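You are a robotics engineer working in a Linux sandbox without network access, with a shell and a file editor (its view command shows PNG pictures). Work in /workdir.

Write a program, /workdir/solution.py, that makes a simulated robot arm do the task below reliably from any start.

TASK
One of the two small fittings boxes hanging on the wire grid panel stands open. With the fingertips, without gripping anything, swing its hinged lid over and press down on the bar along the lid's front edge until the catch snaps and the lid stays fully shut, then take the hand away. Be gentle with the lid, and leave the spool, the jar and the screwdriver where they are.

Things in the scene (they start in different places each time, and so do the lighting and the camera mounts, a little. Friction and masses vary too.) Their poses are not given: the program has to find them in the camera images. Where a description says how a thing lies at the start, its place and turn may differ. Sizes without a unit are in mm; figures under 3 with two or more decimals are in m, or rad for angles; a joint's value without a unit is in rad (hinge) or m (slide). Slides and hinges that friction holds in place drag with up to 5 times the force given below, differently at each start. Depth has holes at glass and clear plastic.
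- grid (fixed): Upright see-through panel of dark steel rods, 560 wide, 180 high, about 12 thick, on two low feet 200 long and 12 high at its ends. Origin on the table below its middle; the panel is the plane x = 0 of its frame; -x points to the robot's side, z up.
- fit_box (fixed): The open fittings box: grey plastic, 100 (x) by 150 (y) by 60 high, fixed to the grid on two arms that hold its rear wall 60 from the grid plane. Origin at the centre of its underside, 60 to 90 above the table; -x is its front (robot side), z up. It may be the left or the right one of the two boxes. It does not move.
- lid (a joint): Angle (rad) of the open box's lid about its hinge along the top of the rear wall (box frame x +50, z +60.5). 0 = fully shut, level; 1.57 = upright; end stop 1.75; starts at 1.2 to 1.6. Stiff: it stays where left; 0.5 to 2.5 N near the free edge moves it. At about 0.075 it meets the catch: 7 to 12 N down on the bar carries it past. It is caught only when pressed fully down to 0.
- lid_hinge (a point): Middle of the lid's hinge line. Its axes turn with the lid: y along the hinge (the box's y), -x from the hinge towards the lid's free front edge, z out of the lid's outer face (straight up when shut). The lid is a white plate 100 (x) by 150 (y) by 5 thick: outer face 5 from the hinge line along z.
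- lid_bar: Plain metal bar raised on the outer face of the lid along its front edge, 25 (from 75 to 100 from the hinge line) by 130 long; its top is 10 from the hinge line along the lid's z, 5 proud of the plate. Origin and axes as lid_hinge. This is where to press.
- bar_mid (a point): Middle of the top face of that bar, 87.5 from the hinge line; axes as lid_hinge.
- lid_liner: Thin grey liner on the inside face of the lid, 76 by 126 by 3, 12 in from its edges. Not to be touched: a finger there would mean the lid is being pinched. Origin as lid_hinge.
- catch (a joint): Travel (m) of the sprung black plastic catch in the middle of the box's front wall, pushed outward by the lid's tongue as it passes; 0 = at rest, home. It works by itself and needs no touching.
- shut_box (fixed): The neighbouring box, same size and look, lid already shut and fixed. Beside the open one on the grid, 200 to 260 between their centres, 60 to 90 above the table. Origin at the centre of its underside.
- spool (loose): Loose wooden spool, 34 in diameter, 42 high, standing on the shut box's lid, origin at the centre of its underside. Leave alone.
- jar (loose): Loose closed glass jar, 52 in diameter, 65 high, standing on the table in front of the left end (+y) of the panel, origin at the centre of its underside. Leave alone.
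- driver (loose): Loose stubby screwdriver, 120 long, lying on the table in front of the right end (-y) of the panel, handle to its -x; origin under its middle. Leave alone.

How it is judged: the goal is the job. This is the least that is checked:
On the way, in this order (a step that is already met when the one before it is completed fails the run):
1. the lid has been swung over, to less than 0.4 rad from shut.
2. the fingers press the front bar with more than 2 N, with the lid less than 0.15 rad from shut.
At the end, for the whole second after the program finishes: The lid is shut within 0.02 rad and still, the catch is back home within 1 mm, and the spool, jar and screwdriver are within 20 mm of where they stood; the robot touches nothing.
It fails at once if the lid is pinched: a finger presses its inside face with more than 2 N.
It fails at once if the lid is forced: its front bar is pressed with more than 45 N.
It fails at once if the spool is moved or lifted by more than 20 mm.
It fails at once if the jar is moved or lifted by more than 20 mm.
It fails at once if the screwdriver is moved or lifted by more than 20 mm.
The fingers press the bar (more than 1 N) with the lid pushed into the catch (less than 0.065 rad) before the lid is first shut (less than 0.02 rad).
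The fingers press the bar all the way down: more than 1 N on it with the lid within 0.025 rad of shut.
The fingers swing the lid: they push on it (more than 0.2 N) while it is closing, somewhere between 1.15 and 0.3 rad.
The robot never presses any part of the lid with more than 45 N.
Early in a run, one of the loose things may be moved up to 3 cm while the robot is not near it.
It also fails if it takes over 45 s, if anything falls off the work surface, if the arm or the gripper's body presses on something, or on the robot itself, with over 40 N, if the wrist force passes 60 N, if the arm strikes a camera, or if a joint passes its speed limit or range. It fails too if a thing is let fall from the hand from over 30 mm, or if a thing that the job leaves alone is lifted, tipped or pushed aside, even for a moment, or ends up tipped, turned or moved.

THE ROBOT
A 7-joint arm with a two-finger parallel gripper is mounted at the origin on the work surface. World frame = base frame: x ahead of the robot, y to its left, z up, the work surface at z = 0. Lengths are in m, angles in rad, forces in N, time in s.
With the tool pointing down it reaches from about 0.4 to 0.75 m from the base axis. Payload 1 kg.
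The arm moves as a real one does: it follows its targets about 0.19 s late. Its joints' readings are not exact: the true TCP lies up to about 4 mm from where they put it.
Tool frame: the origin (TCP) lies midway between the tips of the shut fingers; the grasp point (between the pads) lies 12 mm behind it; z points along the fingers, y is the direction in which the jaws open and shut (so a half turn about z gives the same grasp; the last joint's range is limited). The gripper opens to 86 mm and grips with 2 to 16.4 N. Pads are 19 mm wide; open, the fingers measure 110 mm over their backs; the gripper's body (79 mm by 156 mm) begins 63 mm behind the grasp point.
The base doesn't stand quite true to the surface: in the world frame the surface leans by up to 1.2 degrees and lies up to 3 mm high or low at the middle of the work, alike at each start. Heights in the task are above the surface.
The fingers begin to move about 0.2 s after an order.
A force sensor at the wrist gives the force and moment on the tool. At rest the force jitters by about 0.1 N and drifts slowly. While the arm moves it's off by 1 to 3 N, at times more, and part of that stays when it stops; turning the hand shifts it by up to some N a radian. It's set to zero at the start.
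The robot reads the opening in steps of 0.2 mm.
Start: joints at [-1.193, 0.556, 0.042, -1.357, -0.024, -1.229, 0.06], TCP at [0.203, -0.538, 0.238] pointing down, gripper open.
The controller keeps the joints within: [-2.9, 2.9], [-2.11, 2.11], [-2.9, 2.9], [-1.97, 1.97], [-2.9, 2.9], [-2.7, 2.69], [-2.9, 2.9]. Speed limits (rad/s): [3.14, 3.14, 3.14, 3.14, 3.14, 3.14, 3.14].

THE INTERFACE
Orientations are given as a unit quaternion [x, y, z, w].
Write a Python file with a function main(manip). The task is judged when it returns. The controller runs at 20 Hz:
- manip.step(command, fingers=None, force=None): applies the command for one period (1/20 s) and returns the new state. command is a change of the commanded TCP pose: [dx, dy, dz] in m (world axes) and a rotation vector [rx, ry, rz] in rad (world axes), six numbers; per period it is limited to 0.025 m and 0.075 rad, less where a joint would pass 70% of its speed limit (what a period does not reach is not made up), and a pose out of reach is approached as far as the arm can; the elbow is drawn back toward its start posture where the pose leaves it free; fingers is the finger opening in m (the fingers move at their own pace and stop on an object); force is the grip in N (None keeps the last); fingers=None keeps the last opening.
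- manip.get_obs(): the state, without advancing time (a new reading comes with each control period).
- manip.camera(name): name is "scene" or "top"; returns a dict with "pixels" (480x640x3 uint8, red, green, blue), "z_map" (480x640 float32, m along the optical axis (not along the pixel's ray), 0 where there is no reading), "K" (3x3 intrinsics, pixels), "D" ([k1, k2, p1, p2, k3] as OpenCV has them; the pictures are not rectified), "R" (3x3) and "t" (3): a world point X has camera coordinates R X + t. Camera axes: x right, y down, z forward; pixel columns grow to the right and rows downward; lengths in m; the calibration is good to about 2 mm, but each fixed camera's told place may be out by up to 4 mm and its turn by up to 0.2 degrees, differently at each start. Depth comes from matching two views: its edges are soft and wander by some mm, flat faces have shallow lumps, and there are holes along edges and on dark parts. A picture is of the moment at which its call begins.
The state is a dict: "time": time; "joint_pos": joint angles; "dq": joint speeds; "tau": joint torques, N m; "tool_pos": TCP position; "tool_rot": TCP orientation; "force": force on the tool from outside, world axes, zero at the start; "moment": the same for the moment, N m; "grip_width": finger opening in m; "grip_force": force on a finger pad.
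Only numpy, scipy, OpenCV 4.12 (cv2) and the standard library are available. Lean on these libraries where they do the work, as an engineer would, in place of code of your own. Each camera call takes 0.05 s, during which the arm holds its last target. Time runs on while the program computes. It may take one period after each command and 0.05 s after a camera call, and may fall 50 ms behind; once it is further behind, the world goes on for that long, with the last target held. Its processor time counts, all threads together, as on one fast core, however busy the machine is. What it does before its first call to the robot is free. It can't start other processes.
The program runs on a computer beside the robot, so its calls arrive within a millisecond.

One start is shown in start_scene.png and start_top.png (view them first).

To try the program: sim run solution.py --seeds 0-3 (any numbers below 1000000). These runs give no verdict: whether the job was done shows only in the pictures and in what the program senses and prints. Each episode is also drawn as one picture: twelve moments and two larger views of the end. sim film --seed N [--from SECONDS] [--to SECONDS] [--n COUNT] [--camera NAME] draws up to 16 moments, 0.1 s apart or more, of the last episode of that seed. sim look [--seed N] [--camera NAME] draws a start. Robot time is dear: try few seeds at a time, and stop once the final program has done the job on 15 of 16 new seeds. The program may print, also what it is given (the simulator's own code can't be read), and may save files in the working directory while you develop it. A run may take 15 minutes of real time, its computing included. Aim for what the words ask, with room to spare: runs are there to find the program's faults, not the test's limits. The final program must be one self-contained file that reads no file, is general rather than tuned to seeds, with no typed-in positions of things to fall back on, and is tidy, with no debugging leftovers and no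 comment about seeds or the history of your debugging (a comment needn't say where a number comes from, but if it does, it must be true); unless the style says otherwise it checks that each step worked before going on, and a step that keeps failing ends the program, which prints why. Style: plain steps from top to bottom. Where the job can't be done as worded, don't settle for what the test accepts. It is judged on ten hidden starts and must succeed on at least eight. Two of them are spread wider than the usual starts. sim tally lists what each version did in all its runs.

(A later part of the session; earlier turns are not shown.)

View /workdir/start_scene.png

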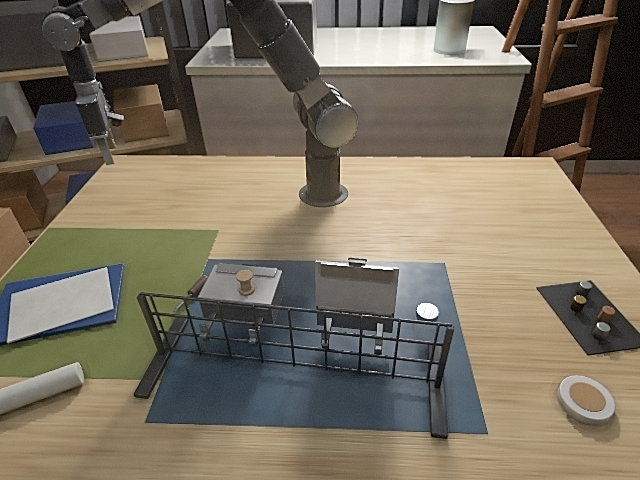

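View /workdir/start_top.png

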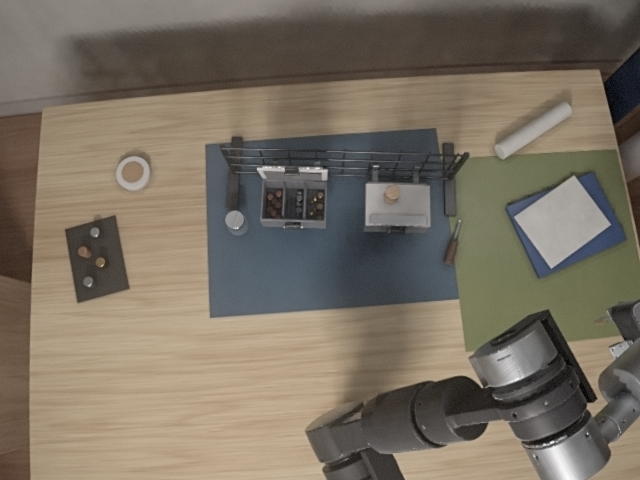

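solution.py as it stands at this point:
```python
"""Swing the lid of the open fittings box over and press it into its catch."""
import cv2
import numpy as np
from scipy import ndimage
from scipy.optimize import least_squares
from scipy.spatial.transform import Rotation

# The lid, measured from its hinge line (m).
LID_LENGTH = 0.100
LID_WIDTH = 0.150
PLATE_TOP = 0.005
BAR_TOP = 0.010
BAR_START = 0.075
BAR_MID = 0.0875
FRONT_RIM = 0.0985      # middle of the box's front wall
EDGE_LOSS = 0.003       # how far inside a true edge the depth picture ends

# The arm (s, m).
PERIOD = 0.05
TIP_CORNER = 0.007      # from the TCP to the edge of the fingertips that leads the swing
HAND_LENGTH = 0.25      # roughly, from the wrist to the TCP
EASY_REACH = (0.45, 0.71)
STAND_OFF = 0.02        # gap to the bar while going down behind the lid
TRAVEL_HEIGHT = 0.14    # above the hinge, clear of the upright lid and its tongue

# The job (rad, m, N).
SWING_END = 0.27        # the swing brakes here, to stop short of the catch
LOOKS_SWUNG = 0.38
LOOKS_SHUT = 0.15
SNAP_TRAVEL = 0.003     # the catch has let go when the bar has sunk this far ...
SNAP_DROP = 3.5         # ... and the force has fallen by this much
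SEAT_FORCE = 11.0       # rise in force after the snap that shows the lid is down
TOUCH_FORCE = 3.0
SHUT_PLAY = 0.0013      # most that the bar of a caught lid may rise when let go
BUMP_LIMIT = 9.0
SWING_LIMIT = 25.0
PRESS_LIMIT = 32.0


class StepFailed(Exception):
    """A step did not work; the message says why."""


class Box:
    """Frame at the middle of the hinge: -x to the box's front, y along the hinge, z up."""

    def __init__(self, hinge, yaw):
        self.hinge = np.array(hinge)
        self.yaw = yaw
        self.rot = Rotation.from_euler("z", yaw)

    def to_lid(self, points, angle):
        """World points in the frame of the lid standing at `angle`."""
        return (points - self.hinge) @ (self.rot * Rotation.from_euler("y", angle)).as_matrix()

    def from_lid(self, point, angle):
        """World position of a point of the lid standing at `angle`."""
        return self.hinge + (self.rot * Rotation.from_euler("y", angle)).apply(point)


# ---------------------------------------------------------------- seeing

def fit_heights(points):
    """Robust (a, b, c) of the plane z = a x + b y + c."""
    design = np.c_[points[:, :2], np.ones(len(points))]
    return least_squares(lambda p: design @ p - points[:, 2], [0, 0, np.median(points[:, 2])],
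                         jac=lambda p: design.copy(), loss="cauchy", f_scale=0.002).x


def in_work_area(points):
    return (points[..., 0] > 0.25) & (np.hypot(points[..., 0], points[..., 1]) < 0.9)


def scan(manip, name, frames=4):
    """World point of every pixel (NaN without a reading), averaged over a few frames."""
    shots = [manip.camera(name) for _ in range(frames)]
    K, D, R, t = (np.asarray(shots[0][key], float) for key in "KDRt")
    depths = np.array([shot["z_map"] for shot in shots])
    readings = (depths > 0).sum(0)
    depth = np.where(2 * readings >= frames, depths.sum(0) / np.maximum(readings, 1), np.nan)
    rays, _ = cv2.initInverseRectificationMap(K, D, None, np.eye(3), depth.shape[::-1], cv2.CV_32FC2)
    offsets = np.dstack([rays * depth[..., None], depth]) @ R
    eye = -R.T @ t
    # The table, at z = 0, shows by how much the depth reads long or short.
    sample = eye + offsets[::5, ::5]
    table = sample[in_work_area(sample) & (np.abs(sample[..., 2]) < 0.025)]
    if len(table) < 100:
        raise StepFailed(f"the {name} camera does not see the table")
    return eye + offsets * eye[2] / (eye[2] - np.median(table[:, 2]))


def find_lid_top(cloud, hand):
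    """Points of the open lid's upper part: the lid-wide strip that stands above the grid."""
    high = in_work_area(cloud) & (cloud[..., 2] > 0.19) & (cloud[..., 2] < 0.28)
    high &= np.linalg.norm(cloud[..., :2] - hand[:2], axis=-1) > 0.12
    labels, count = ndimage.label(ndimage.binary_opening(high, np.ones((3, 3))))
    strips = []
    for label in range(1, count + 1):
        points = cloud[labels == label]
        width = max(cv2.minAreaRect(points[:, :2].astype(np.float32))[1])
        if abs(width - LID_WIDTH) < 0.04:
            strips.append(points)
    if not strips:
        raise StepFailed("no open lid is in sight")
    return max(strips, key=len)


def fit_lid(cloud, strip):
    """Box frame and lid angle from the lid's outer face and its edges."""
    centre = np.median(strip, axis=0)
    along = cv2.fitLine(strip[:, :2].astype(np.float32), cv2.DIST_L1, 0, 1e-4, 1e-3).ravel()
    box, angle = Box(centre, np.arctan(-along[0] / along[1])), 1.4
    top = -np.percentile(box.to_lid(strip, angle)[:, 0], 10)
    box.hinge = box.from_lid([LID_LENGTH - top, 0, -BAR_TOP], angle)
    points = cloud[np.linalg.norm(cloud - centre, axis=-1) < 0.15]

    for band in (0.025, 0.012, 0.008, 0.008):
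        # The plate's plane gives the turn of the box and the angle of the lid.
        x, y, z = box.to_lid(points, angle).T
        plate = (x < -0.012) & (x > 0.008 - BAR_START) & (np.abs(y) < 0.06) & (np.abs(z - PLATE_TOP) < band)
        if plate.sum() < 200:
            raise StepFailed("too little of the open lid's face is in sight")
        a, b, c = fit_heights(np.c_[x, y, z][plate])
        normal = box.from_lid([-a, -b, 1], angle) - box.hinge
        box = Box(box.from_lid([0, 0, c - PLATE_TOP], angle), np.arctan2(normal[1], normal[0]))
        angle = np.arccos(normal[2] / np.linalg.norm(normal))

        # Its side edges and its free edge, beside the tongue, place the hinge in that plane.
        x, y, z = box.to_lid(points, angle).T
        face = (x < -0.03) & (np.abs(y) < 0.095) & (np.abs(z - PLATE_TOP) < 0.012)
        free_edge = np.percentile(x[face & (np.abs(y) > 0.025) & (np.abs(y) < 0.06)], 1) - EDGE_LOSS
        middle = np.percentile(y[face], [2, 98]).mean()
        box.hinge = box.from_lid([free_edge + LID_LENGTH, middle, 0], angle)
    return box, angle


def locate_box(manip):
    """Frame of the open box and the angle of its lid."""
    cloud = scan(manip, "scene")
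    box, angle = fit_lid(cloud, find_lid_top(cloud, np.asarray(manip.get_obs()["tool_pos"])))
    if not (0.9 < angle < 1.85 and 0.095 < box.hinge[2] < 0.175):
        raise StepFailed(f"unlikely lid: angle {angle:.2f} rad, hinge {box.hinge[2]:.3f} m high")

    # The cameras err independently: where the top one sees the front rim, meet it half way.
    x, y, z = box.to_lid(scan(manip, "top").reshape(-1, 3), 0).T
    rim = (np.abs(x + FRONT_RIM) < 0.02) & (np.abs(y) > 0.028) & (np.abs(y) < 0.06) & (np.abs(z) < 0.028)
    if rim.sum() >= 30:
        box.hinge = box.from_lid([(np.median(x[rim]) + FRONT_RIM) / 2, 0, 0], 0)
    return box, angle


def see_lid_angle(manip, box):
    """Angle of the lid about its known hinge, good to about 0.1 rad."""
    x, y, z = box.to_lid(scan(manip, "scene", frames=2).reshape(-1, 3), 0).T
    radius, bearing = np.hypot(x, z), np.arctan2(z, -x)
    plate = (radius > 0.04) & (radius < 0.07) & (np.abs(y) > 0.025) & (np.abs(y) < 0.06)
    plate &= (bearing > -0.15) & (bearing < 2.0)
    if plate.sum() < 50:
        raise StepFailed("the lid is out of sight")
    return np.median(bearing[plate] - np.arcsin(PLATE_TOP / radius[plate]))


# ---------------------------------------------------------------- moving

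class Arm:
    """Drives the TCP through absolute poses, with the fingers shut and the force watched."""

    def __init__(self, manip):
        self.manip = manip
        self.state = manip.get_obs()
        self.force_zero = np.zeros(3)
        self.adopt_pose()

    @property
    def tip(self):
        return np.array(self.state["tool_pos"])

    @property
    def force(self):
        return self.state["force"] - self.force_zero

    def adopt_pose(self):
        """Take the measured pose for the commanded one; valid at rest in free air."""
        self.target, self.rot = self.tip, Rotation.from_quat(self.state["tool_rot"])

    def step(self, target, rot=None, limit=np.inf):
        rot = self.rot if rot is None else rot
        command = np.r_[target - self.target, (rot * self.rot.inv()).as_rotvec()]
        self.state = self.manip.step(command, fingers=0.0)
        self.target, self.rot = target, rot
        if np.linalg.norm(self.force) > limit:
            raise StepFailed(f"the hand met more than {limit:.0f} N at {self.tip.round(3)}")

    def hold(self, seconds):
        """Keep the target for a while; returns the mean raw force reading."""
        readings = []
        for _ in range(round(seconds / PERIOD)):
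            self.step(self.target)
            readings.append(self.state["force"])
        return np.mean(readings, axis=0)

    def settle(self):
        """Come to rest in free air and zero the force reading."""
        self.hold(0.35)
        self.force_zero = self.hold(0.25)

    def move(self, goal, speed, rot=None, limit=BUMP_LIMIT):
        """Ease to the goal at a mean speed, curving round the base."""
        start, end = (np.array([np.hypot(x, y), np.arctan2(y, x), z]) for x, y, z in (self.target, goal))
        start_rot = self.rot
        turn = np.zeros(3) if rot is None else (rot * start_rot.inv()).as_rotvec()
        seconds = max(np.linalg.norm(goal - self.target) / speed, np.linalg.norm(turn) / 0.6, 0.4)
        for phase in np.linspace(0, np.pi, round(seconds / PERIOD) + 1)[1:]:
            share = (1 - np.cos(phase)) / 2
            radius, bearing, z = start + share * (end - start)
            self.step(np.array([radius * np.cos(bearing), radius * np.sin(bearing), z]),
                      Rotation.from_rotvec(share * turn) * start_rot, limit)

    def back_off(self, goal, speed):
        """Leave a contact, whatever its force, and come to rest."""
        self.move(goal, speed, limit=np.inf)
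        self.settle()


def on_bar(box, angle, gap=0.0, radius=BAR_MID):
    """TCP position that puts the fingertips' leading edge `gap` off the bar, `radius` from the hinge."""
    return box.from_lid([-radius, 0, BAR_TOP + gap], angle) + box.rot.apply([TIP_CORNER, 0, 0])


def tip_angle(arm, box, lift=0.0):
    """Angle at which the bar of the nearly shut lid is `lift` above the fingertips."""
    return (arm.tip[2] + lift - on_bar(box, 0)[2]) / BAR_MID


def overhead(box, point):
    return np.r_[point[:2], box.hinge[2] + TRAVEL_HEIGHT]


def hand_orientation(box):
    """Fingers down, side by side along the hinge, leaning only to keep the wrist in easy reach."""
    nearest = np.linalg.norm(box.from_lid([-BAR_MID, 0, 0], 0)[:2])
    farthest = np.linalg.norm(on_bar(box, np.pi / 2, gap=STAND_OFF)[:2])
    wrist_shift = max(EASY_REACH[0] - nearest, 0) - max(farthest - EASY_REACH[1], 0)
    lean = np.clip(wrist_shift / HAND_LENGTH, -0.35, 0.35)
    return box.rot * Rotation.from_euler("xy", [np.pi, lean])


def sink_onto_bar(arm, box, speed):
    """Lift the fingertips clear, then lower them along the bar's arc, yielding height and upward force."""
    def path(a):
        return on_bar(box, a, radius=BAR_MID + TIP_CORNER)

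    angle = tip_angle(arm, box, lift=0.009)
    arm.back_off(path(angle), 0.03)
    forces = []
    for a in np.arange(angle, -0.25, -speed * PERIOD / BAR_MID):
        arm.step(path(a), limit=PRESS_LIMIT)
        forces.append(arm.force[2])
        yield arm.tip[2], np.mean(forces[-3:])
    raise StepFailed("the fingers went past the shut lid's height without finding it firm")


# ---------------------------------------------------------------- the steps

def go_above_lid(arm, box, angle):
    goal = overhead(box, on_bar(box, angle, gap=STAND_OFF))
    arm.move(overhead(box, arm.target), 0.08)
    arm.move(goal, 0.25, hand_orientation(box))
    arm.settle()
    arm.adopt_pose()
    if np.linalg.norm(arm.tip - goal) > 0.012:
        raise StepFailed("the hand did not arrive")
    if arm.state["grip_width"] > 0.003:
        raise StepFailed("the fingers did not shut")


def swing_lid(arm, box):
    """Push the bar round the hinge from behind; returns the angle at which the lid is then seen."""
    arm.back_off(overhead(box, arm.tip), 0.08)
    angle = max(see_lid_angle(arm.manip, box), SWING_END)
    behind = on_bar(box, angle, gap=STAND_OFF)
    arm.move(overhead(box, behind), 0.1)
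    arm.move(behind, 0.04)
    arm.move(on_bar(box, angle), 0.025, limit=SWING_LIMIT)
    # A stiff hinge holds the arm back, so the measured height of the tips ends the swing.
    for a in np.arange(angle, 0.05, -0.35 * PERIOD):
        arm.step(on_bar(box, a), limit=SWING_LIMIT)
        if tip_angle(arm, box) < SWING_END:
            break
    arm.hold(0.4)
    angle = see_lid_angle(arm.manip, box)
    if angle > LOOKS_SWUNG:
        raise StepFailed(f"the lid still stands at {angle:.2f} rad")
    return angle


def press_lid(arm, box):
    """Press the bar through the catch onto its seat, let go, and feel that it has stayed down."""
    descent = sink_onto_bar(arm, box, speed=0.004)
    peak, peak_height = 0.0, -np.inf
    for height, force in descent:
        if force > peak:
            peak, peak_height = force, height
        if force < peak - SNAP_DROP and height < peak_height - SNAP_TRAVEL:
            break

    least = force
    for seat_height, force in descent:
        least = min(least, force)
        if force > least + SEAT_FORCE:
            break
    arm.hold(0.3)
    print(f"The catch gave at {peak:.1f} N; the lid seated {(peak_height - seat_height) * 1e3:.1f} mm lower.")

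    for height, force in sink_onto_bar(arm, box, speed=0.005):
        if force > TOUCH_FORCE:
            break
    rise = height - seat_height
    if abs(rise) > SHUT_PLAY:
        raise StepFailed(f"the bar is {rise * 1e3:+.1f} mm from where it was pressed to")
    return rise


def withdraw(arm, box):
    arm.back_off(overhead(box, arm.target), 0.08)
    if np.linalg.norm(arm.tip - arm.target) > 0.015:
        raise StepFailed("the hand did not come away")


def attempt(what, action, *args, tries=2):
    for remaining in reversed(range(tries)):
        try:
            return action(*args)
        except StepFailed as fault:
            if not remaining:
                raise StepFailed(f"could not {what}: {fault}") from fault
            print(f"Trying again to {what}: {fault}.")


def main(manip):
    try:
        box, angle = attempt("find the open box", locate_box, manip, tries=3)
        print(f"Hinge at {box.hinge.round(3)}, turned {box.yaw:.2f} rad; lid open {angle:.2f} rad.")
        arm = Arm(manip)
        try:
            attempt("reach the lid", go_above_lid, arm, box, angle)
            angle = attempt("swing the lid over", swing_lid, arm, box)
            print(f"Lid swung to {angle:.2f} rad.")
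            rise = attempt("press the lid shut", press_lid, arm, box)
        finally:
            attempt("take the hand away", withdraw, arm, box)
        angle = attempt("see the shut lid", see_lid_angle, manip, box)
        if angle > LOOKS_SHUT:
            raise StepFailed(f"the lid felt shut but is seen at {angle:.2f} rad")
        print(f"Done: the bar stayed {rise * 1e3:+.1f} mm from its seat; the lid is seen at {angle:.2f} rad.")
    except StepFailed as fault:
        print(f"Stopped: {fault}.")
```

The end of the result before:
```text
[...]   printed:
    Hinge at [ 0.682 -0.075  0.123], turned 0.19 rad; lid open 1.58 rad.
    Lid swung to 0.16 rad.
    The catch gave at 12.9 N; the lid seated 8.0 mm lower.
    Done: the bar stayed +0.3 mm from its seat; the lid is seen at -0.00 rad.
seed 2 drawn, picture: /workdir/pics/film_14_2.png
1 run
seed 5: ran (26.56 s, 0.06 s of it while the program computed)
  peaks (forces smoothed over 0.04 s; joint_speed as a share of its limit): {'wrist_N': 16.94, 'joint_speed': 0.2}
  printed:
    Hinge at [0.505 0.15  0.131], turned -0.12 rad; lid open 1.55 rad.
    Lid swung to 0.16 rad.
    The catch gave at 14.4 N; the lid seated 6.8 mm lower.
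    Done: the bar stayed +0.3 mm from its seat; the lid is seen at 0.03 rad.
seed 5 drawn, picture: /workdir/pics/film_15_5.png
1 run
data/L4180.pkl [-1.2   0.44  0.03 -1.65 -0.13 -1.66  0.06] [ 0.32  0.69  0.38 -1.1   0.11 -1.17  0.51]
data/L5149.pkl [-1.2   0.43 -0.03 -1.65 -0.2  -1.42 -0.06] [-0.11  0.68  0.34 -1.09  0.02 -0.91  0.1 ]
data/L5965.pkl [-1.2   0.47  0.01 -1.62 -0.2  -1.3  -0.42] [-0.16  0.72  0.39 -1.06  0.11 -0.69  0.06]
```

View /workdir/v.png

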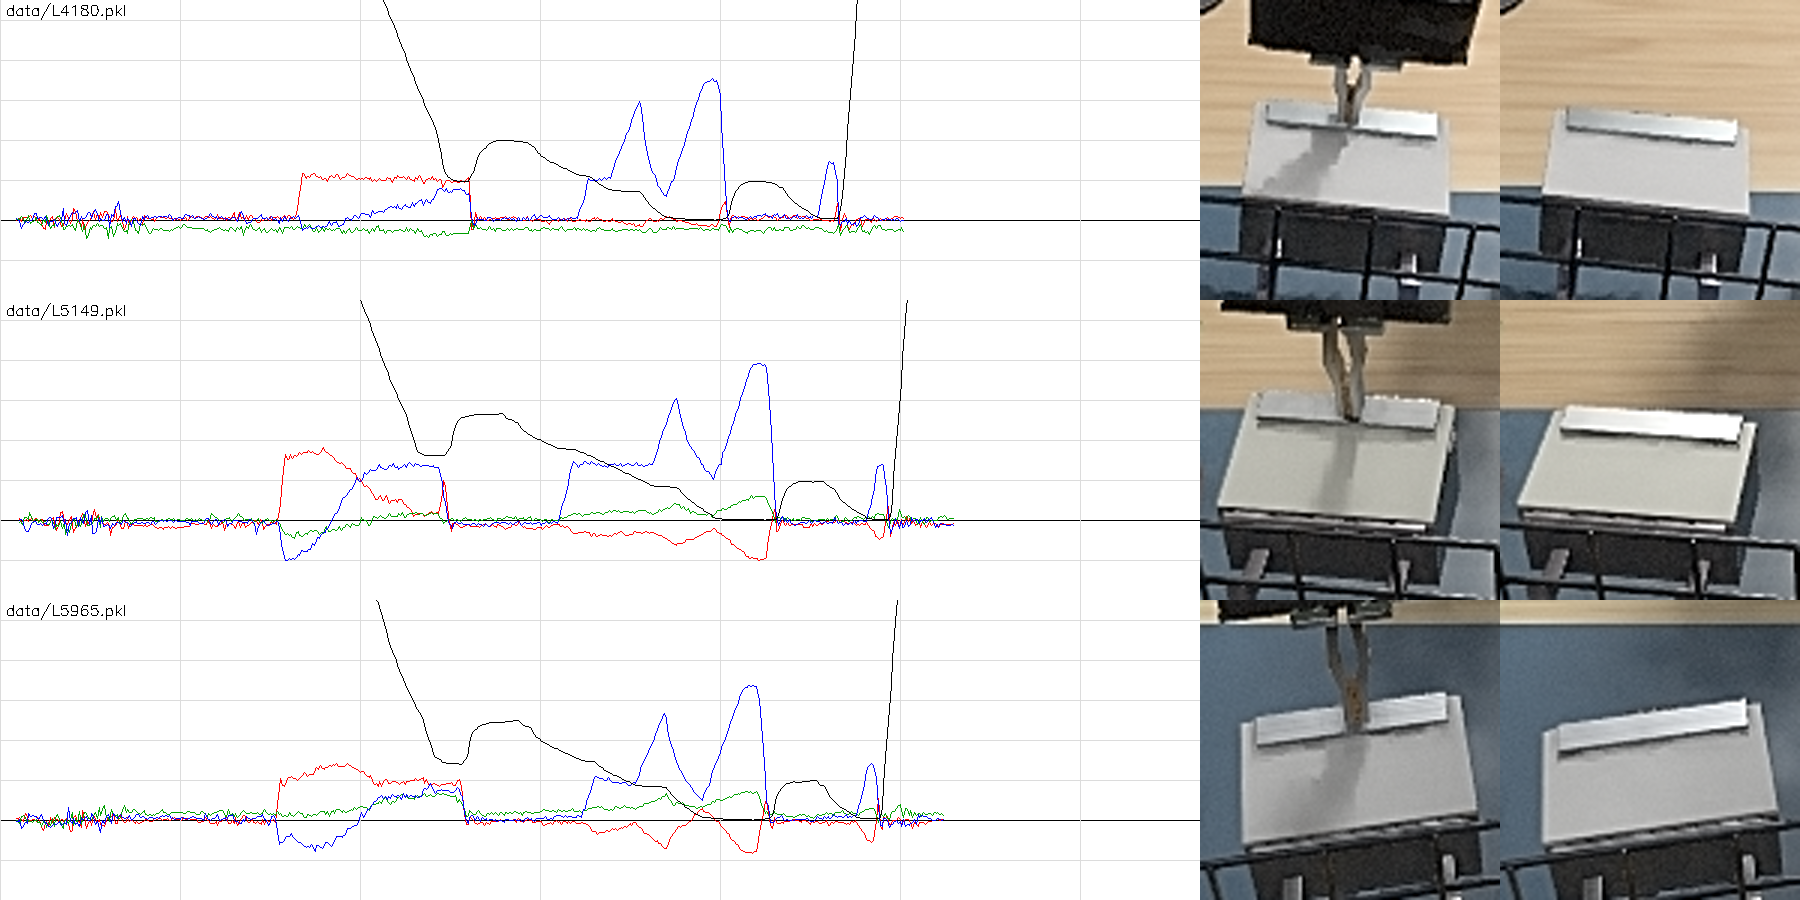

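```bash
cd /workdir; sed -i 's/^SWING_END = 0.27/SWING_END = 0.30/; s/^LOOKS_SWUNG = 0.38/LOOKS_SWUNG = 0.40/; s/^BUMP_LIMIT = 9.0/BUMP_LIMIT = 9.0\nTRAVEL_LIMIT = 16.0     # higher, as turning the hand shifts the force reading/; s/arm.move(goal, 0.25, hand_orientation(box))/arm.move(goal, 0.25, hand_orientation(box), TRAVEL_LIMIT)/' solution.py; sim run solution.py --seeds 100-107
```

```text
seed 100: ran (28.1 s, 0.1 s of it while the program computed)
  peaks (forces smoothed over 0.04 s; joint_speed as a share of its limit): {'wrist_N': 16.21, 'joint_speed': 0.19}
  printed:
    Hinge at [0.617 0.052 0.143], turned -0.25 rad; lid open 1.50 rad.
    Lid swung to 0.21 rad.
    The catch gave at 10.1 N; the lid seated 8.1 mm lower.
    Done: the bar stayed +0.2 mm from its seat; the lid is seen at 0.03 rad.
seed 101: ran (29.73 s, 0.08 s of it while the program computed)
  peaks (forces smoothed over 0.04 s; joint_speed as a share of its limit): {'wrist_N': 16.98, 'joint_speed': 0.18}
  printed:
    Hinge at [ 0.69  -0.023  0.145], turned 0.43 rad; lid open 1.53 rad.
    Lid swung to 0.27 rad.
    The catch gave at 12.1 N; the lid seated 8.0 mm lower.
    Done: the bar stayed +0.2 mm from its seat; the lid is seen at 0.00 rad.
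seed 102: ran (28.33 s, 0.08 s of it while the program computed)
  peaks (forces smoothed over 0.04 s; joint_speed as a share of its limit): {'wrist_N': 21.26, 'joint_speed': 0.18}
  printed:
    Hinge at [ 0.561 -0.108  0.146], turned -0.05 rad; lid open 1.42 rad.
    Lid swung to 0.24 rad.
    The catch gave at 15.2 N; the lid seated 7.9 mm lower.
    Done: the bar stayed +0.2 mm from its seat; the lid is seen at 0.02 rad.
seed 103: ran (26.95 s, 0.1 s of it while the program computed)
  peaks (forces smoothed over 0.04 s; joint_speed as a share of its limit): {'wrist_N': 15.29, 'joint_speed': 0.19}
  printed:
    Hinge at [0.628 0.002 0.126], turned -0.25 rad; lid open 1.36 rad.
    Lid swung to 0.20 rad.
    The catch gave at 9.3 N; the lid seated 8.0 mm lower.
    Done: the bar stayed +0.2 mm from its seat; the lid is seen at 0.01 rad.
seed 104: ran (29.95 s, 0.1 s of it while the program computed)
  peaks (forces smoothed over 0.04 s; joint_speed as a share of its limit): {'wrist_N': 17.16, 'joint_speed': 0.19}
  printed:
    Hinge at [0.679 0.145 0.139], turned -0.14 rad; lid open 1.40 rad.
    Lid swung to 0.28 rad.
    The catch gave at 12.5 N; the lid seated 8.4 mm lower.
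    Done: the bar stayed +0.3 mm from its seat; the lid is seen at 0.02 rad.
seed 105: ran (26.99 s, 0.14 s of it while the program computed)
  peaks (forces smoothed over 0.04 s; joint_speed as a share of its limit): {'wrist_N': 18.42, 'joint_speed': 0.19}
  printed:
    Hinge at [ 0.563 -0.03   0.145], turned -0.05 rad; lid open 1.29 rad.
    Lid swung to 0.24 rad.
    The catch gave at 13.0 N; the lid seated 8.1 mm lower.
    Done: the bar stayed +0.2 mm from its seat; the lid is seen at 0.05 rad.
seed 106: ran (27.82 s, 0.12 s of it while the program computed)
  peaks (forces smoothed over 0.04 s; joint_speed as a share of its limit): {'wrist_N': 19.31, 'joint_speed': 0.2}
  printed:
    Hinge at [0.568 0.145 0.13 ], turned -0.02 rad; lid open 1.21 rad.
    Lid swung to 0.21 rad.
    The catch gave at 13.1 N; the lid seated 8.1 mm lower.
    Done: the bar stayed +0.2 mm from its seat; the lid is seen at -0.01 rad.
seed 107: ran (27.5 s, 0.05 s of it while the program computed)
  peaks (forces smoothed over 0.04 s; joint_speed as a share of its limit): {'wrist_N': 16.57, 'joint_speed': 0.19}
  printed:
    Hinge at [ 0.534 -0.088  0.132], turned -0.17 rad; lid open 1.57 rad.
    Lid swung to 0.25 rad.
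    The catch gave at 9.3 N; the lid seated 7.7 mm lower.
    Done: the bar stayed +0.2 mm from its seat; the lid is seen at 0.01 rad.
seed 100 drawn, picture: /workdir/pics/film_23_100.png
seed 101 drawn, picture: /workdir/pics/film_23_101.png
seed 102 drawn, picture: /workdir/pics/film_23_102.png
seed 103 drawn, picture: /workdir/pics/film_23_103.png
seed 104 drawn, picture: /workdir/pics/film_23_104.png
seed 105 drawn, picture: /workdir/pics/film_23_105.png
seed 106 drawn, picture: /workdir/pics/film_23_106.png
seed 107 drawn, picture: /workdir/pics/film_23_107.png
8 run
```

```bash
cd /workdir; sim run solution.py --seeds 108-115; python3 - <<'E'
import cv2,glob,numpy as np
T=[]
for s in range(100,116):
    im=cv2.imread(glob.glob(f'pics/film_*_{s}.png')[0])
    a=cv2.resize(im[85:205,40:280],(480,240),interpolation=cv2.INTER_CUBIC);b=im[675+170:675+410,680:1160]
    cv2.putText(a,str(s),(5,20),0,.7,(0,0,255),2);T.append(np.hstack([a,b]))
cv2.imwrite('v.png',np.vstack([np.hstack(T[i:i+2]) for i in range(0,16,2)]))
E
```

View /workdir/v.png

View /workdir/pics/film_23_101.png

```text
seed 108: ran (28.2 s, 0.1 s of it while the program computed)
  peaks (forces smoothed over 0.04 s; joint_speed as a share of its limit): {'wrist_N': 18.17, 'joint_speed': 0.17}
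  printed:
    Hinge at [ 0.635 -0.138  0.133], turned 0.12 rad; lid open 1.52 rad.
    Lid swung to 0.22 rad.
    The catch gave at 13.9 N; the lid seated 8.3 mm lower.
    Done: the bar stayed +0.2 mm from its seat; the lid is seen at 0.05 rad.
seed 109: ran (27.4 s, 0.1 s of it while the program computed)
  peaks (forces smoothed over 0.04 s; joint_speed as a share of its limit): {'wrist_N': 15.57, 'joint_speed': 0.2}
  printed:
    Hinge at [0.648 0.224 0.122], turned -0.11 rad; lid open 1.22 rad.
    Lid swung to 0.20 rad.
    The catch gave at 10.7 N; the lid seated 8.3 mm lower.
    Done: the bar stayed +0.3 mm from its seat; the lid is seen at 0.03 rad.
seed 110: ran (28.48 s, 0.13 s of it while the program computed)
  peaks (forces smoothed over 0.04 s; joint_speed as a share of its limit): {'wrist_N': 20.68, 'joint_speed': 0.19}
  printed:
    Hinge at [0.547 0.021 0.119], turned 0.08 rad; lid open 1.46 rad.
    Lid swung to 0.25 rad.
    The catch gave at 14.6 N; the lid seated 7.7 mm lower.
    Done: the bar stayed +0.2 mm from its seat; the lid is seen at -0.00 rad.
seed 111: ran (28.5 s)
  peaks (forces smoothed over 0.04 s; joint_speed as a share of its limit): {'wrist_N': 15.87, 'joint_speed': 0.19}
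  printed:
    Hinge at [ 0.599 -0.001  0.144], turned -0.27 rad; lid open 1.62 rad.
    Lid swung to 0.18 rad.
    The catch gave at 10.4 N; the lid seated 8.3 mm lower.
    Done: the bar stayed +0.2 mm from its seat; the lid is seen at -0.03 rad.
seed 112: ran (28.19 s, 0.09 s of it while the program computed)
  peaks (forces smoothed over 0.04 s; joint_speed as a share of its limit): {'wrist_N': 19.41, 'joint_speed': 0.21}
  printed:
    Hinge at [0.557 0.18  0.141], turned -0.03 rad; lid open 1.23 rad.
    Lid swung to 0.24 rad.
    The catch gave at 14.4 N; the lid seated 8.0 mm lower.
    Done: the bar stayed +0.2 mm from its seat; the lid is seen at 0.04 rad.
seed 113: ran (26.41 s, 0.06 s of it while the program computed)
  peaks (forces smoothed over 0.04 s; joint_speed as a share of its limit): {'wrist_N': 15.34, 'joint_speed': 0.17}
  printed:
    Hinge at [ 0.602 -0.03   0.132], turned 0.43 rad; lid open 1.24 rad.
    Lid swung to 0.22 rad.
    The catch gave at 10.7 N; the lid seated 7.9 mm lower.
    Done: the bar stayed +0.2 mm from its seat; the lid is seen at 0.03 rad.
seed 114: ran (26.97 s, 0.07 s of it while the program computed)
  peaks (forces smoothed over 0.04 s; joint_speed as a share of its limit): {'wrist_N': 18.55, 'joint_speed': 0.21}
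  printed:
    Hinge at [0.548 0.071 0.131], turned -0.31 rad; lid open 1.33 rad.
    Lid swung to 0.24 rad.
    The catch gave at 11.6 N; the lid seated 8.2 mm lower.
    Done: the bar stayed +0.2 mm from its seat; the lid is seen at 0.05 rad.
seed 115: ran (28.12 s, 0.07 s of it while the program computed)
  peaks (forces smoothed over 0.04 s; joint_speed as a share of its limit): {'wrist_N': 19.51, 'joint_speed': 0.16}
  printed:
    Hinge at [ 0.628 -0.197  0.137], turned 0.15 rad; lid open 1.20 rad.
    Lid swung to 0.26 rad.
    The catch gave at 14.9 N; the lid seated 8.1 mm lower.
    Done: the bar stayed +0.2 mm from its seat; the lid is seen at 0.03 rad.
seed 108 drawn, picture: /workdir/pics/film_31_108.png
seed 109 drawn, picture: /workdir/pics/film_31_109.png
seed 110 drawn, picture: /workdir/pics/film_31_110.png
seed 111 drawn, picture: /workdir/pics/film_31_111.png
seed 112 drawn, picture: /workdir/pics/film_31_112.png
seed 113 drawn, picture: /workdir/pics/film_31_113.png
seed 114 drawn, picture: /workdir/pics/film_31_114.png
seed 115 drawn, picture: /workdir/pics/film_31_115.png
8 run
```

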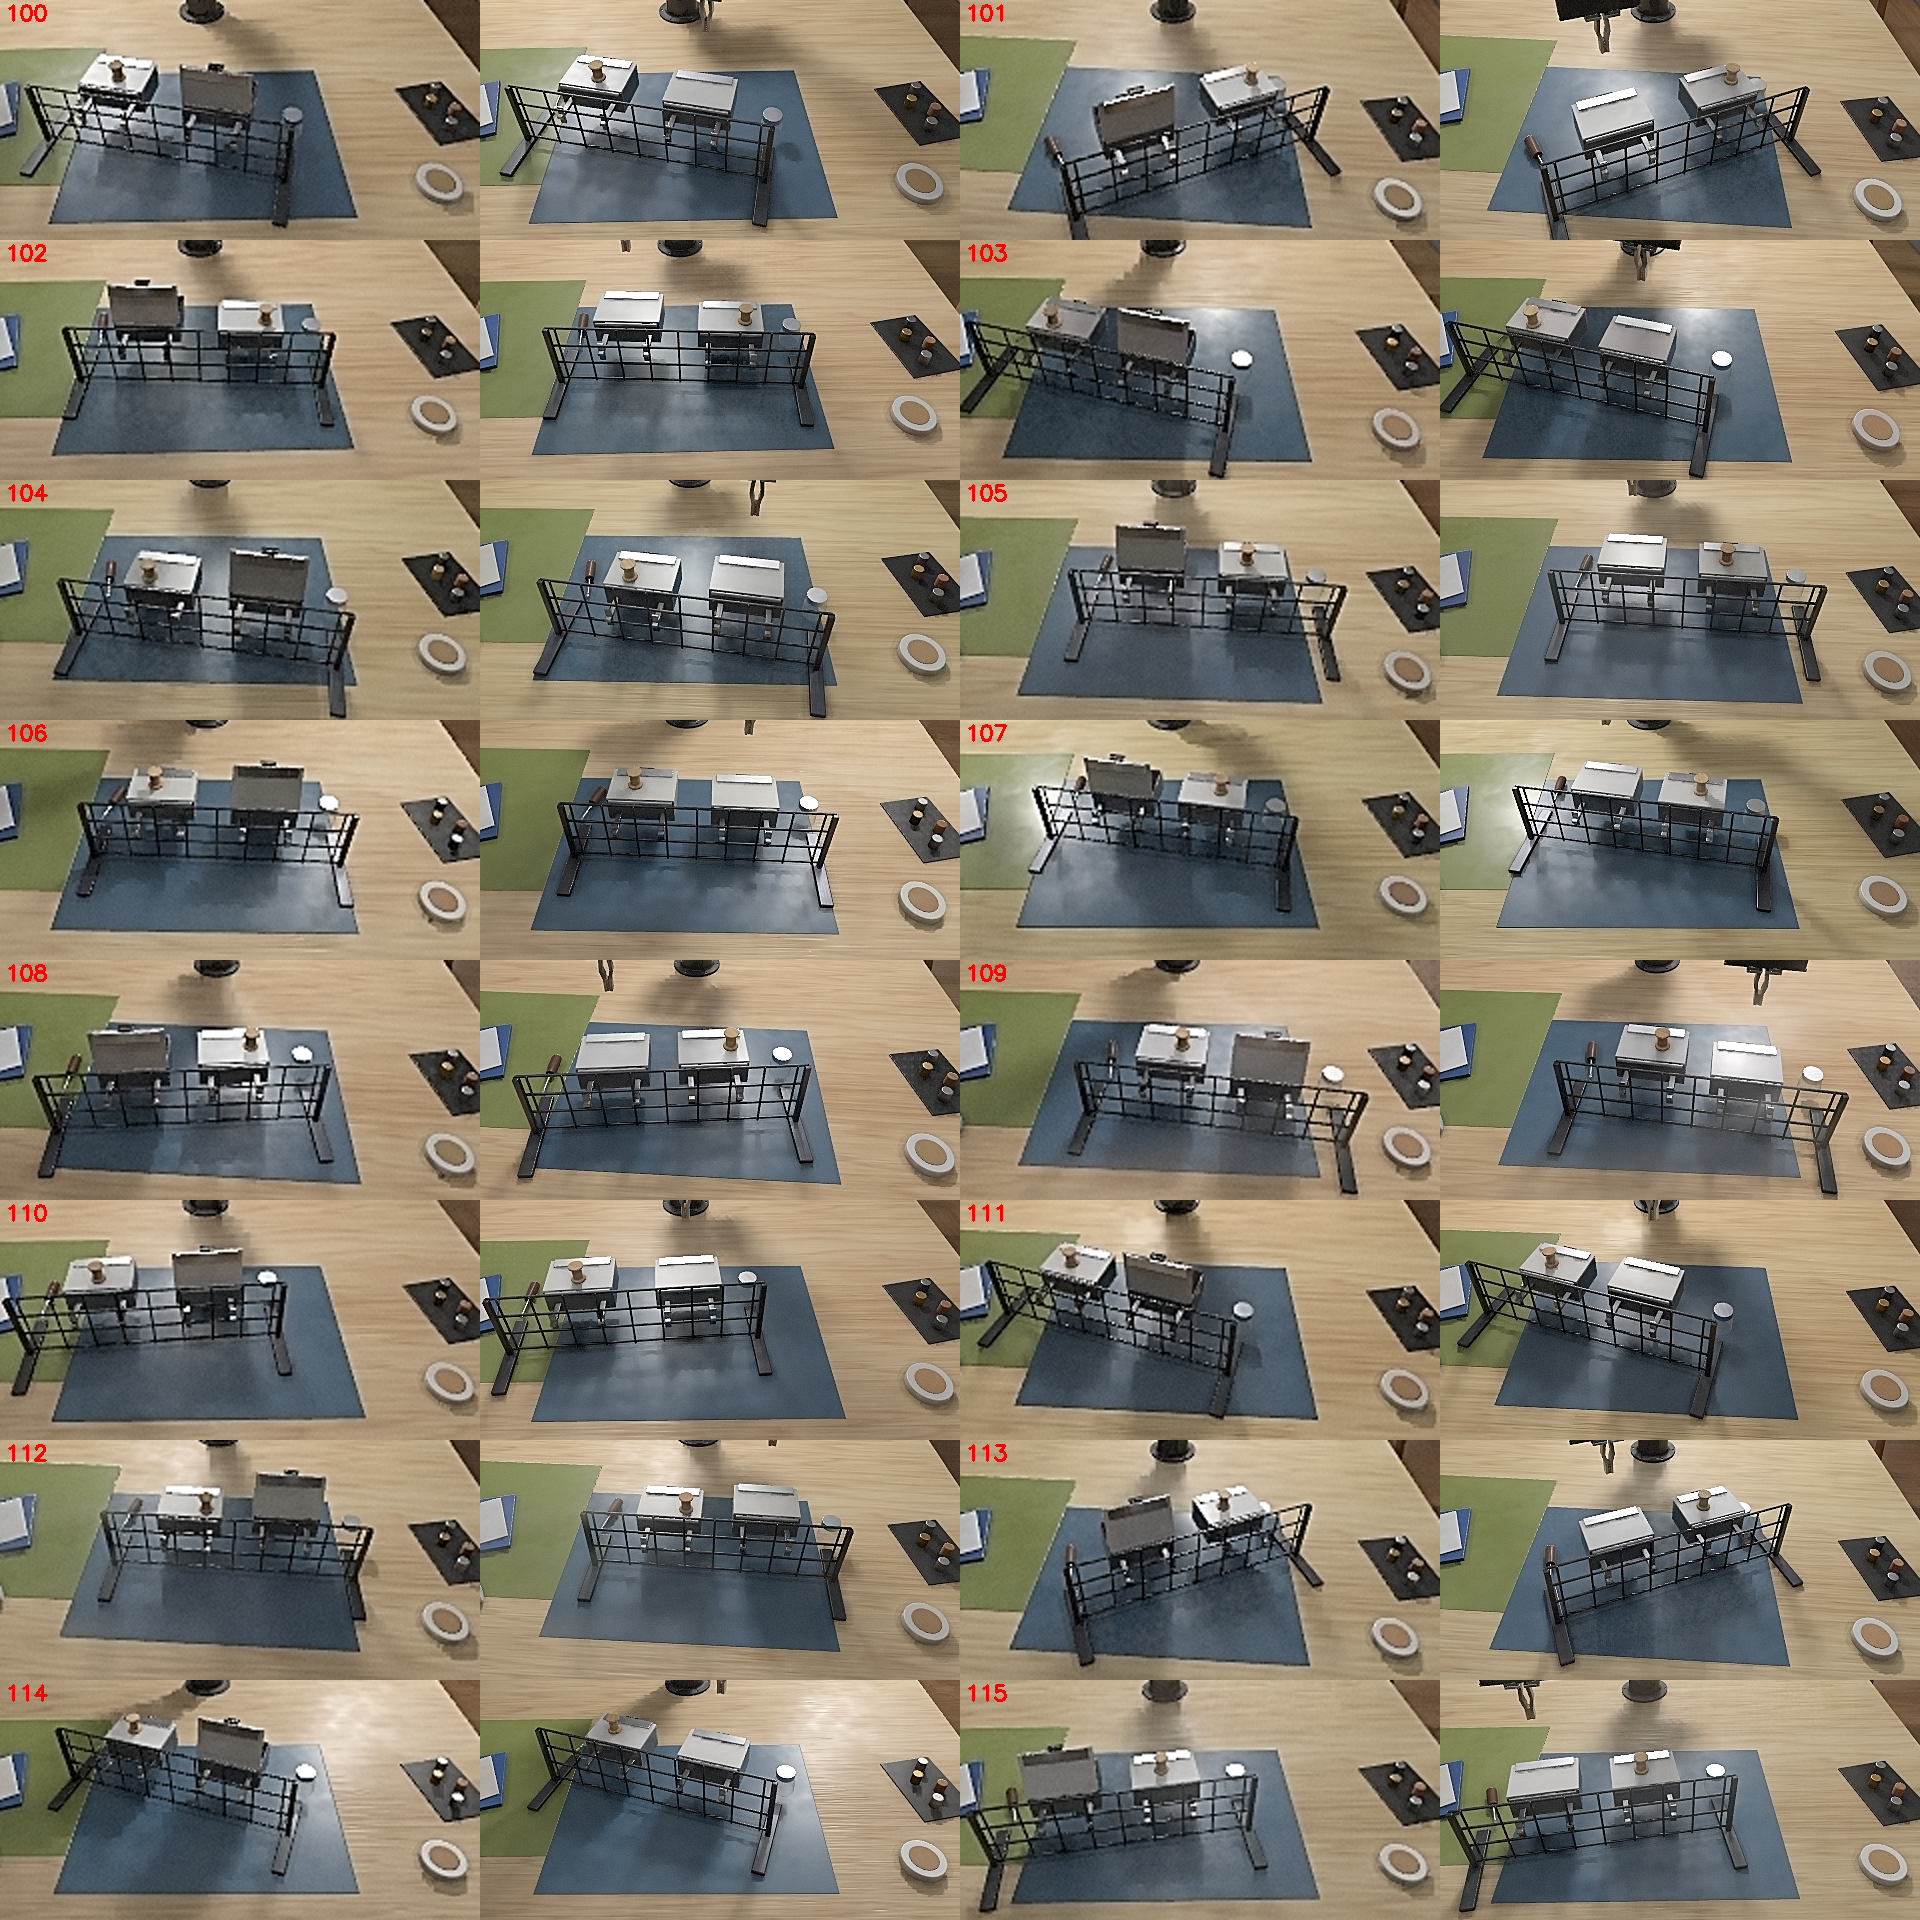

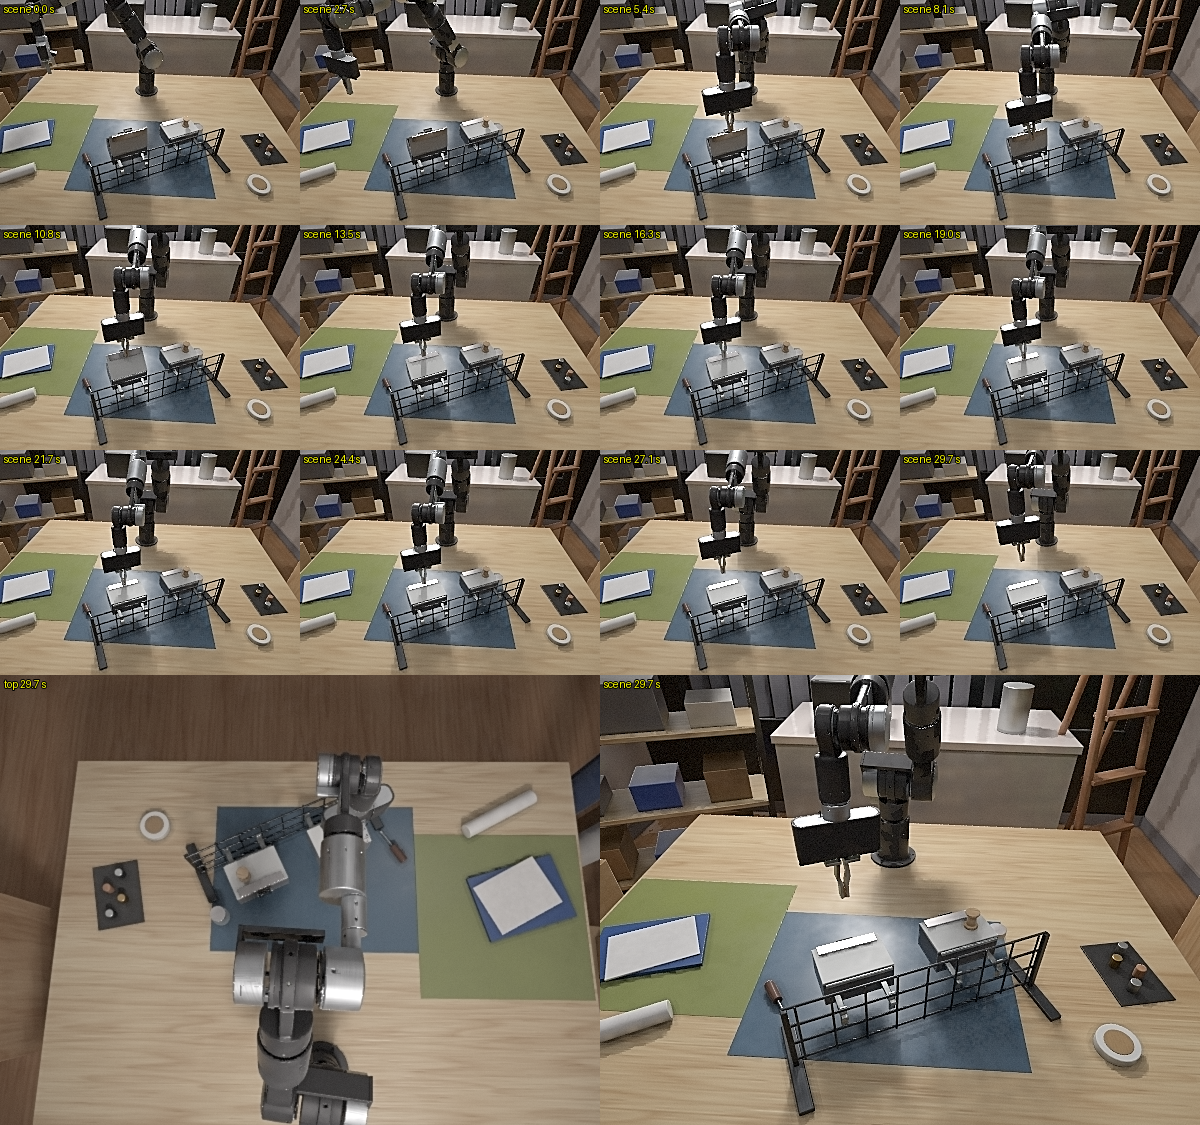

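```bash
cd /workdir; rm -rf dev*.py wrap.txt try1.py t1.py t2.py viz*.py lg.py pl.py perc.py grab.py v.png data __pycache__; sed -n '1,42p;215,360p' solution.py; sim tally
```

```text
"""Swing the lid of the open fittings box over and press it into its catch."""
import cv2
import numpy as np
from scipy import ndimage
from scipy.optimize import least_squares
from scipy.spatial.transform import Rotation

# The lid, measured from its hinge line (m).
LID_LENGTH = 0.100
LID_WIDTH = 0.150
PLATE_TOP = 0.005
BAR_TOP = 0.010
BAR_START = 0.075
BAR_MID = 0.0875
FRONT_RIM = 0.0985      # middle of the box's front wall
EDGE_LOSS = 0.003       # how far inside a true edge the depth picture ends

# The arm (s, m).
PERIOD = 0.05
TIP_CORNER = 0.007      # from the TCP to the edge of the fingertips that leads the swing
HAND_LENGTH = 0.25      # roughly, from the wrist to the TCP
EASY_REACH = (0.45, 0.71)
STAND_OFF = 0.02        # gap to the bar while going down behind the lid
TRAVEL_HEIGHT = 0.14    # above the hinge, clear of the upright lid and its tongue

# The job (rad, m, N).
SWING_END = 0.30        # the swing brakes here, to stop short of the catch
LOOKS_SWUNG = 0.40
LOOKS_SHUT = 0.15
SNAP_TRAVEL = 0.003     # the catch has let go when the bar has sunk this far ...
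SNAP_DROP = 3.5         # ... and the force has fallen by this much
SEAT_FORCE = 11.0       # rise in force after the snap that shows the lid is down
TOUCH_FORCE = 3.0
SHUT_PLAY = 0.0013      # most that the bar of a caught lid may rise when let go
BUMP_LIMIT = 9.0
TRAVEL_LIMIT = 16.0     # higher, as turning the hand shifts the force reading
SWING_LIMIT = 25.0
PRESS_LIMIT = 32.0


class StepFailed(Exception):
    """A step did not work; the message says why."""
            share = (1 - np.cos(phase)) / 2
            radius, bearing, z = start + share * (end - start)
            self.step(np.array([radius * np.cos(bearing), radius * np.sin(bearing), z]),
                      Rotation.from_rotvec(share * turn) * start_rot, limit)

    def back_off(self, goal, speed):
        """Leave a contact, whatever its force, and come to rest."""
        self.move(goal, speed, limit=np.inf)
        self.settle()


def on_bar(box, angle, gap=0.0, radius=BAR_MID):
    """TCP position that puts the fingertips' leading edge `gap` off the bar, `radius` from the hinge."""
    return box.from_lid([-radius, 0, BAR_TOP + gap], angle) + box.rot.apply([TIP_CORNER, 0, 0])


def tip_angle(arm, box, lift=0.0):
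    """Angle at which the bar of the nearly shut lid is `lift` above the fingertips."""
    return (arm.tip[2] + lift - on_bar(box, 0)[2]) / BAR_MID


def overhead(box, point):
    return np.r_[point[:2], box.hinge[2] + TRAVEL_HEIGHT]


def hand_orientation(box):
    """Fingers down, side by side along the hinge, leaning only to keep the wrist in easy reach."""
    nearest = np.linalg.norm(box.from_lid([-BAR_MID, 0, 0], 0)[:2])
    farthest = np.linalg.norm(on_bar(box, np.pi / 2, gap=STAND_OFF)[:2])
    wrist_shift = max(EASY_REACH[0] - nearest, 0) - max(farthest - EASY_REACH[1], 0)
    lean = np.clip(wrist_shift / HAND_LENGTH, -0.35, 0.35)
    return box.rot * Rotation.from_euler("xy", [np.pi, lean])


def sink_onto_bar(arm, box, speed):
    """Lift the fingertips clear, then lower them along the bar's arc, yielding height and upward force."""
    def path(a):
        return on_bar(box, a, radius=BAR_MID + TIP_CORNER)

    angle = tip_angle(arm, box, lift=0.009)
    arm.back_off(path(angle), 0.03)
    forces = []
    for a in np.arange(angle, -0.25, -speed * PERIOD / BAR_MID):
        arm.step(path(a), limit=PRESS_LIMIT)
        forces.append(arm.force[2])
        yield arm.tip[2], np.mean(forces[-3:])
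    raise StepFailed("the fingers went past the shut lid's height without finding it firm")


# ---------------------------------------------------------------- the steps

def go_above_lid(arm, box, angle):
    goal = overhead(box, on_bar(box, angle, gap=STAND_OFF))
    arm.move(overhead(box, arm.target), 0.08)
    arm.move(goal, 0.25, hand_orientation(box), TRAVEL_LIMIT)
    arm.settle()
    arm.adopt_pose()
    if np.linalg.norm(arm.tip - goal) > 0.012:
        raise StepFailed("the hand did not arrive")
    if arm.state["grip_width"] > 0.003:
        raise StepFailed("the fingers did not shut")


def swing_lid(arm, box):
    """Push the bar round the hinge from behind; returns the angle at which the lid is then seen."""
    arm.back_off(overhead(box, arm.tip), 0.08)
    angle = max(see_lid_angle(arm.manip, box), SWING_END)
    behind = on_bar(box, angle, gap=STAND_OFF)
    arm.move(overhead(box, behind), 0.1)
    arm.move(behind, 0.04)
    arm.move(on_bar(box, angle), 0.025, limit=SWING_LIMIT)
    # A stiff hinge holds the arm back, so the measured height of the tips ends the swing.
    for a in np.arange(angle, 0.05, -0.35 * PERIOD):
        arm.step(on_bar(box, a), limit=SWING_LIMIT)
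        if tip_angle(arm, box) < SWING_END:
            break
    arm.hold(0.4)
    angle = see_lid_angle(arm.manip, box)
    if angle > LOOKS_SWUNG:
        raise StepFailed(f"the lid still stands at {angle:.2f} rad")
    return angle


def press_lid(arm, box):
    """Press the bar through the catch onto its seat, let go, and feel that it has stayed down."""
    descent = sink_onto_bar(arm, box, speed=0.004)
    peak, peak_height = 0.0, -np.inf
    for height, force in descent:
        if force > peak:
            peak, peak_height = force, height
        if force < peak - SNAP_DROP and height < peak_height - SNAP_TRAVEL:
            break

    least = force
    for seat_height, force in descent:
        least = min(least, force)
        if force > least + SEAT_FORCE:
            break
    arm.hold(0.3)
    print(f"The catch gave at {peak:.1f} N; the lid seated {(peak_height - seat_height) * 1e3:.1f} mm lower.")

    for height, force in sink_onto_bar(arm, box, speed=0.005):
        if force > TOUCH_FORCE:
            break
    rise = height - seat_height
    if abs(rise) > SHUT_PLAY:
        raise StepFailed(f"the bar is {rise * 1e3:+.1f} mm from where it was pressed to")
    return rise


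def withdraw(arm, box):
    arm.back_off(overhead(box, arm.target), 0.08)
    if np.linalg.norm(arm.tip - arm.target) > 0.015:
        raise StepFailed("the hand did not come away")


def attempt(what, action, *args, tries=2):
    for remaining in reversed(range(tries)):
        try:
            return action(*args)
        except StepFailed as fault:
            if not remaining:
                raise StepFailed(f"could not {what}: {fault}") from fault
            print(f"Trying again to {what}: {fault}.")


def main(manip):
    try:
        box, angle = attempt("find the open box", locate_box, manip, tries=3)
        print(f"Hinge at {box.hinge.round(3)}, turned {box.yaw:.2f} rad; lid open {angle:.2f} rad.")
        arm = Arm(manip)
        try:
            attempt("reach the lid", go_above_lid, arm, box, angle)
            angle = attempt("swing the lid over", swing_lid, arm, box)
            print(f"Lid swung to {angle:.2f} rad.")
            rise = attempt("press the lid shut", press_lid, arm, box)
        finally:
            attempt("take the hand away", withdraw, arm, box)
        angle = attempt("see the shut lid", see_lid_angle, manip, box)
        if angle > LOOKS_SHUT:
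            raise StepFailed(f"the lid felt shut but is seen at {angle:.2f} rad")
        print(f"Done: the bar stayed {rise * 1e3:+.1f} mm from its seat; the lid is seen at {angle:.2f} rad.")
    except StepFailed as fault:
        print(f"Stopped: {fault}.")
version 1, grab.py: 6 runs, on seeds 0-5; peak wrist force 0 N, highest fall 0 mm, largest shift of a thing to be left alone 0 mm
version 2, try1.py: 2 runs, on seeds 2,5; peak wrist force 27 N, highest fall 0 mm, largest shift of a thing to be left alone 0 mm
version 3, dev.py: 4 runs, on seeds 0-1,3-4; peak wrist force 20 N, highest fall 0 mm, largest shift of a thing to be left alone 0 mm
version 4, dev.py: 1 runs, on seeds 3; peak wrist force 20 N, highest fall 0 mm, largest shift of a thing to be left alone 0 mm
version 5, devfar.py: 1 runs, on seeds 2; peak wrist force 17 N, highest fall 0 mm, largest shift of a thing to be left alone 0 mm
version 6, devnear.py: 1 runs, on seeds 5; peak wrist force 17 N, highest fall 0 mm, largest shift of a thing to be left alone 0 mm
version 7, solution.py as it stands: 16 runs, on seeds 100-115; peak wrist force 21 N, highest fall 0 mm, largest shift of a thing to be left alone 0 mm
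```

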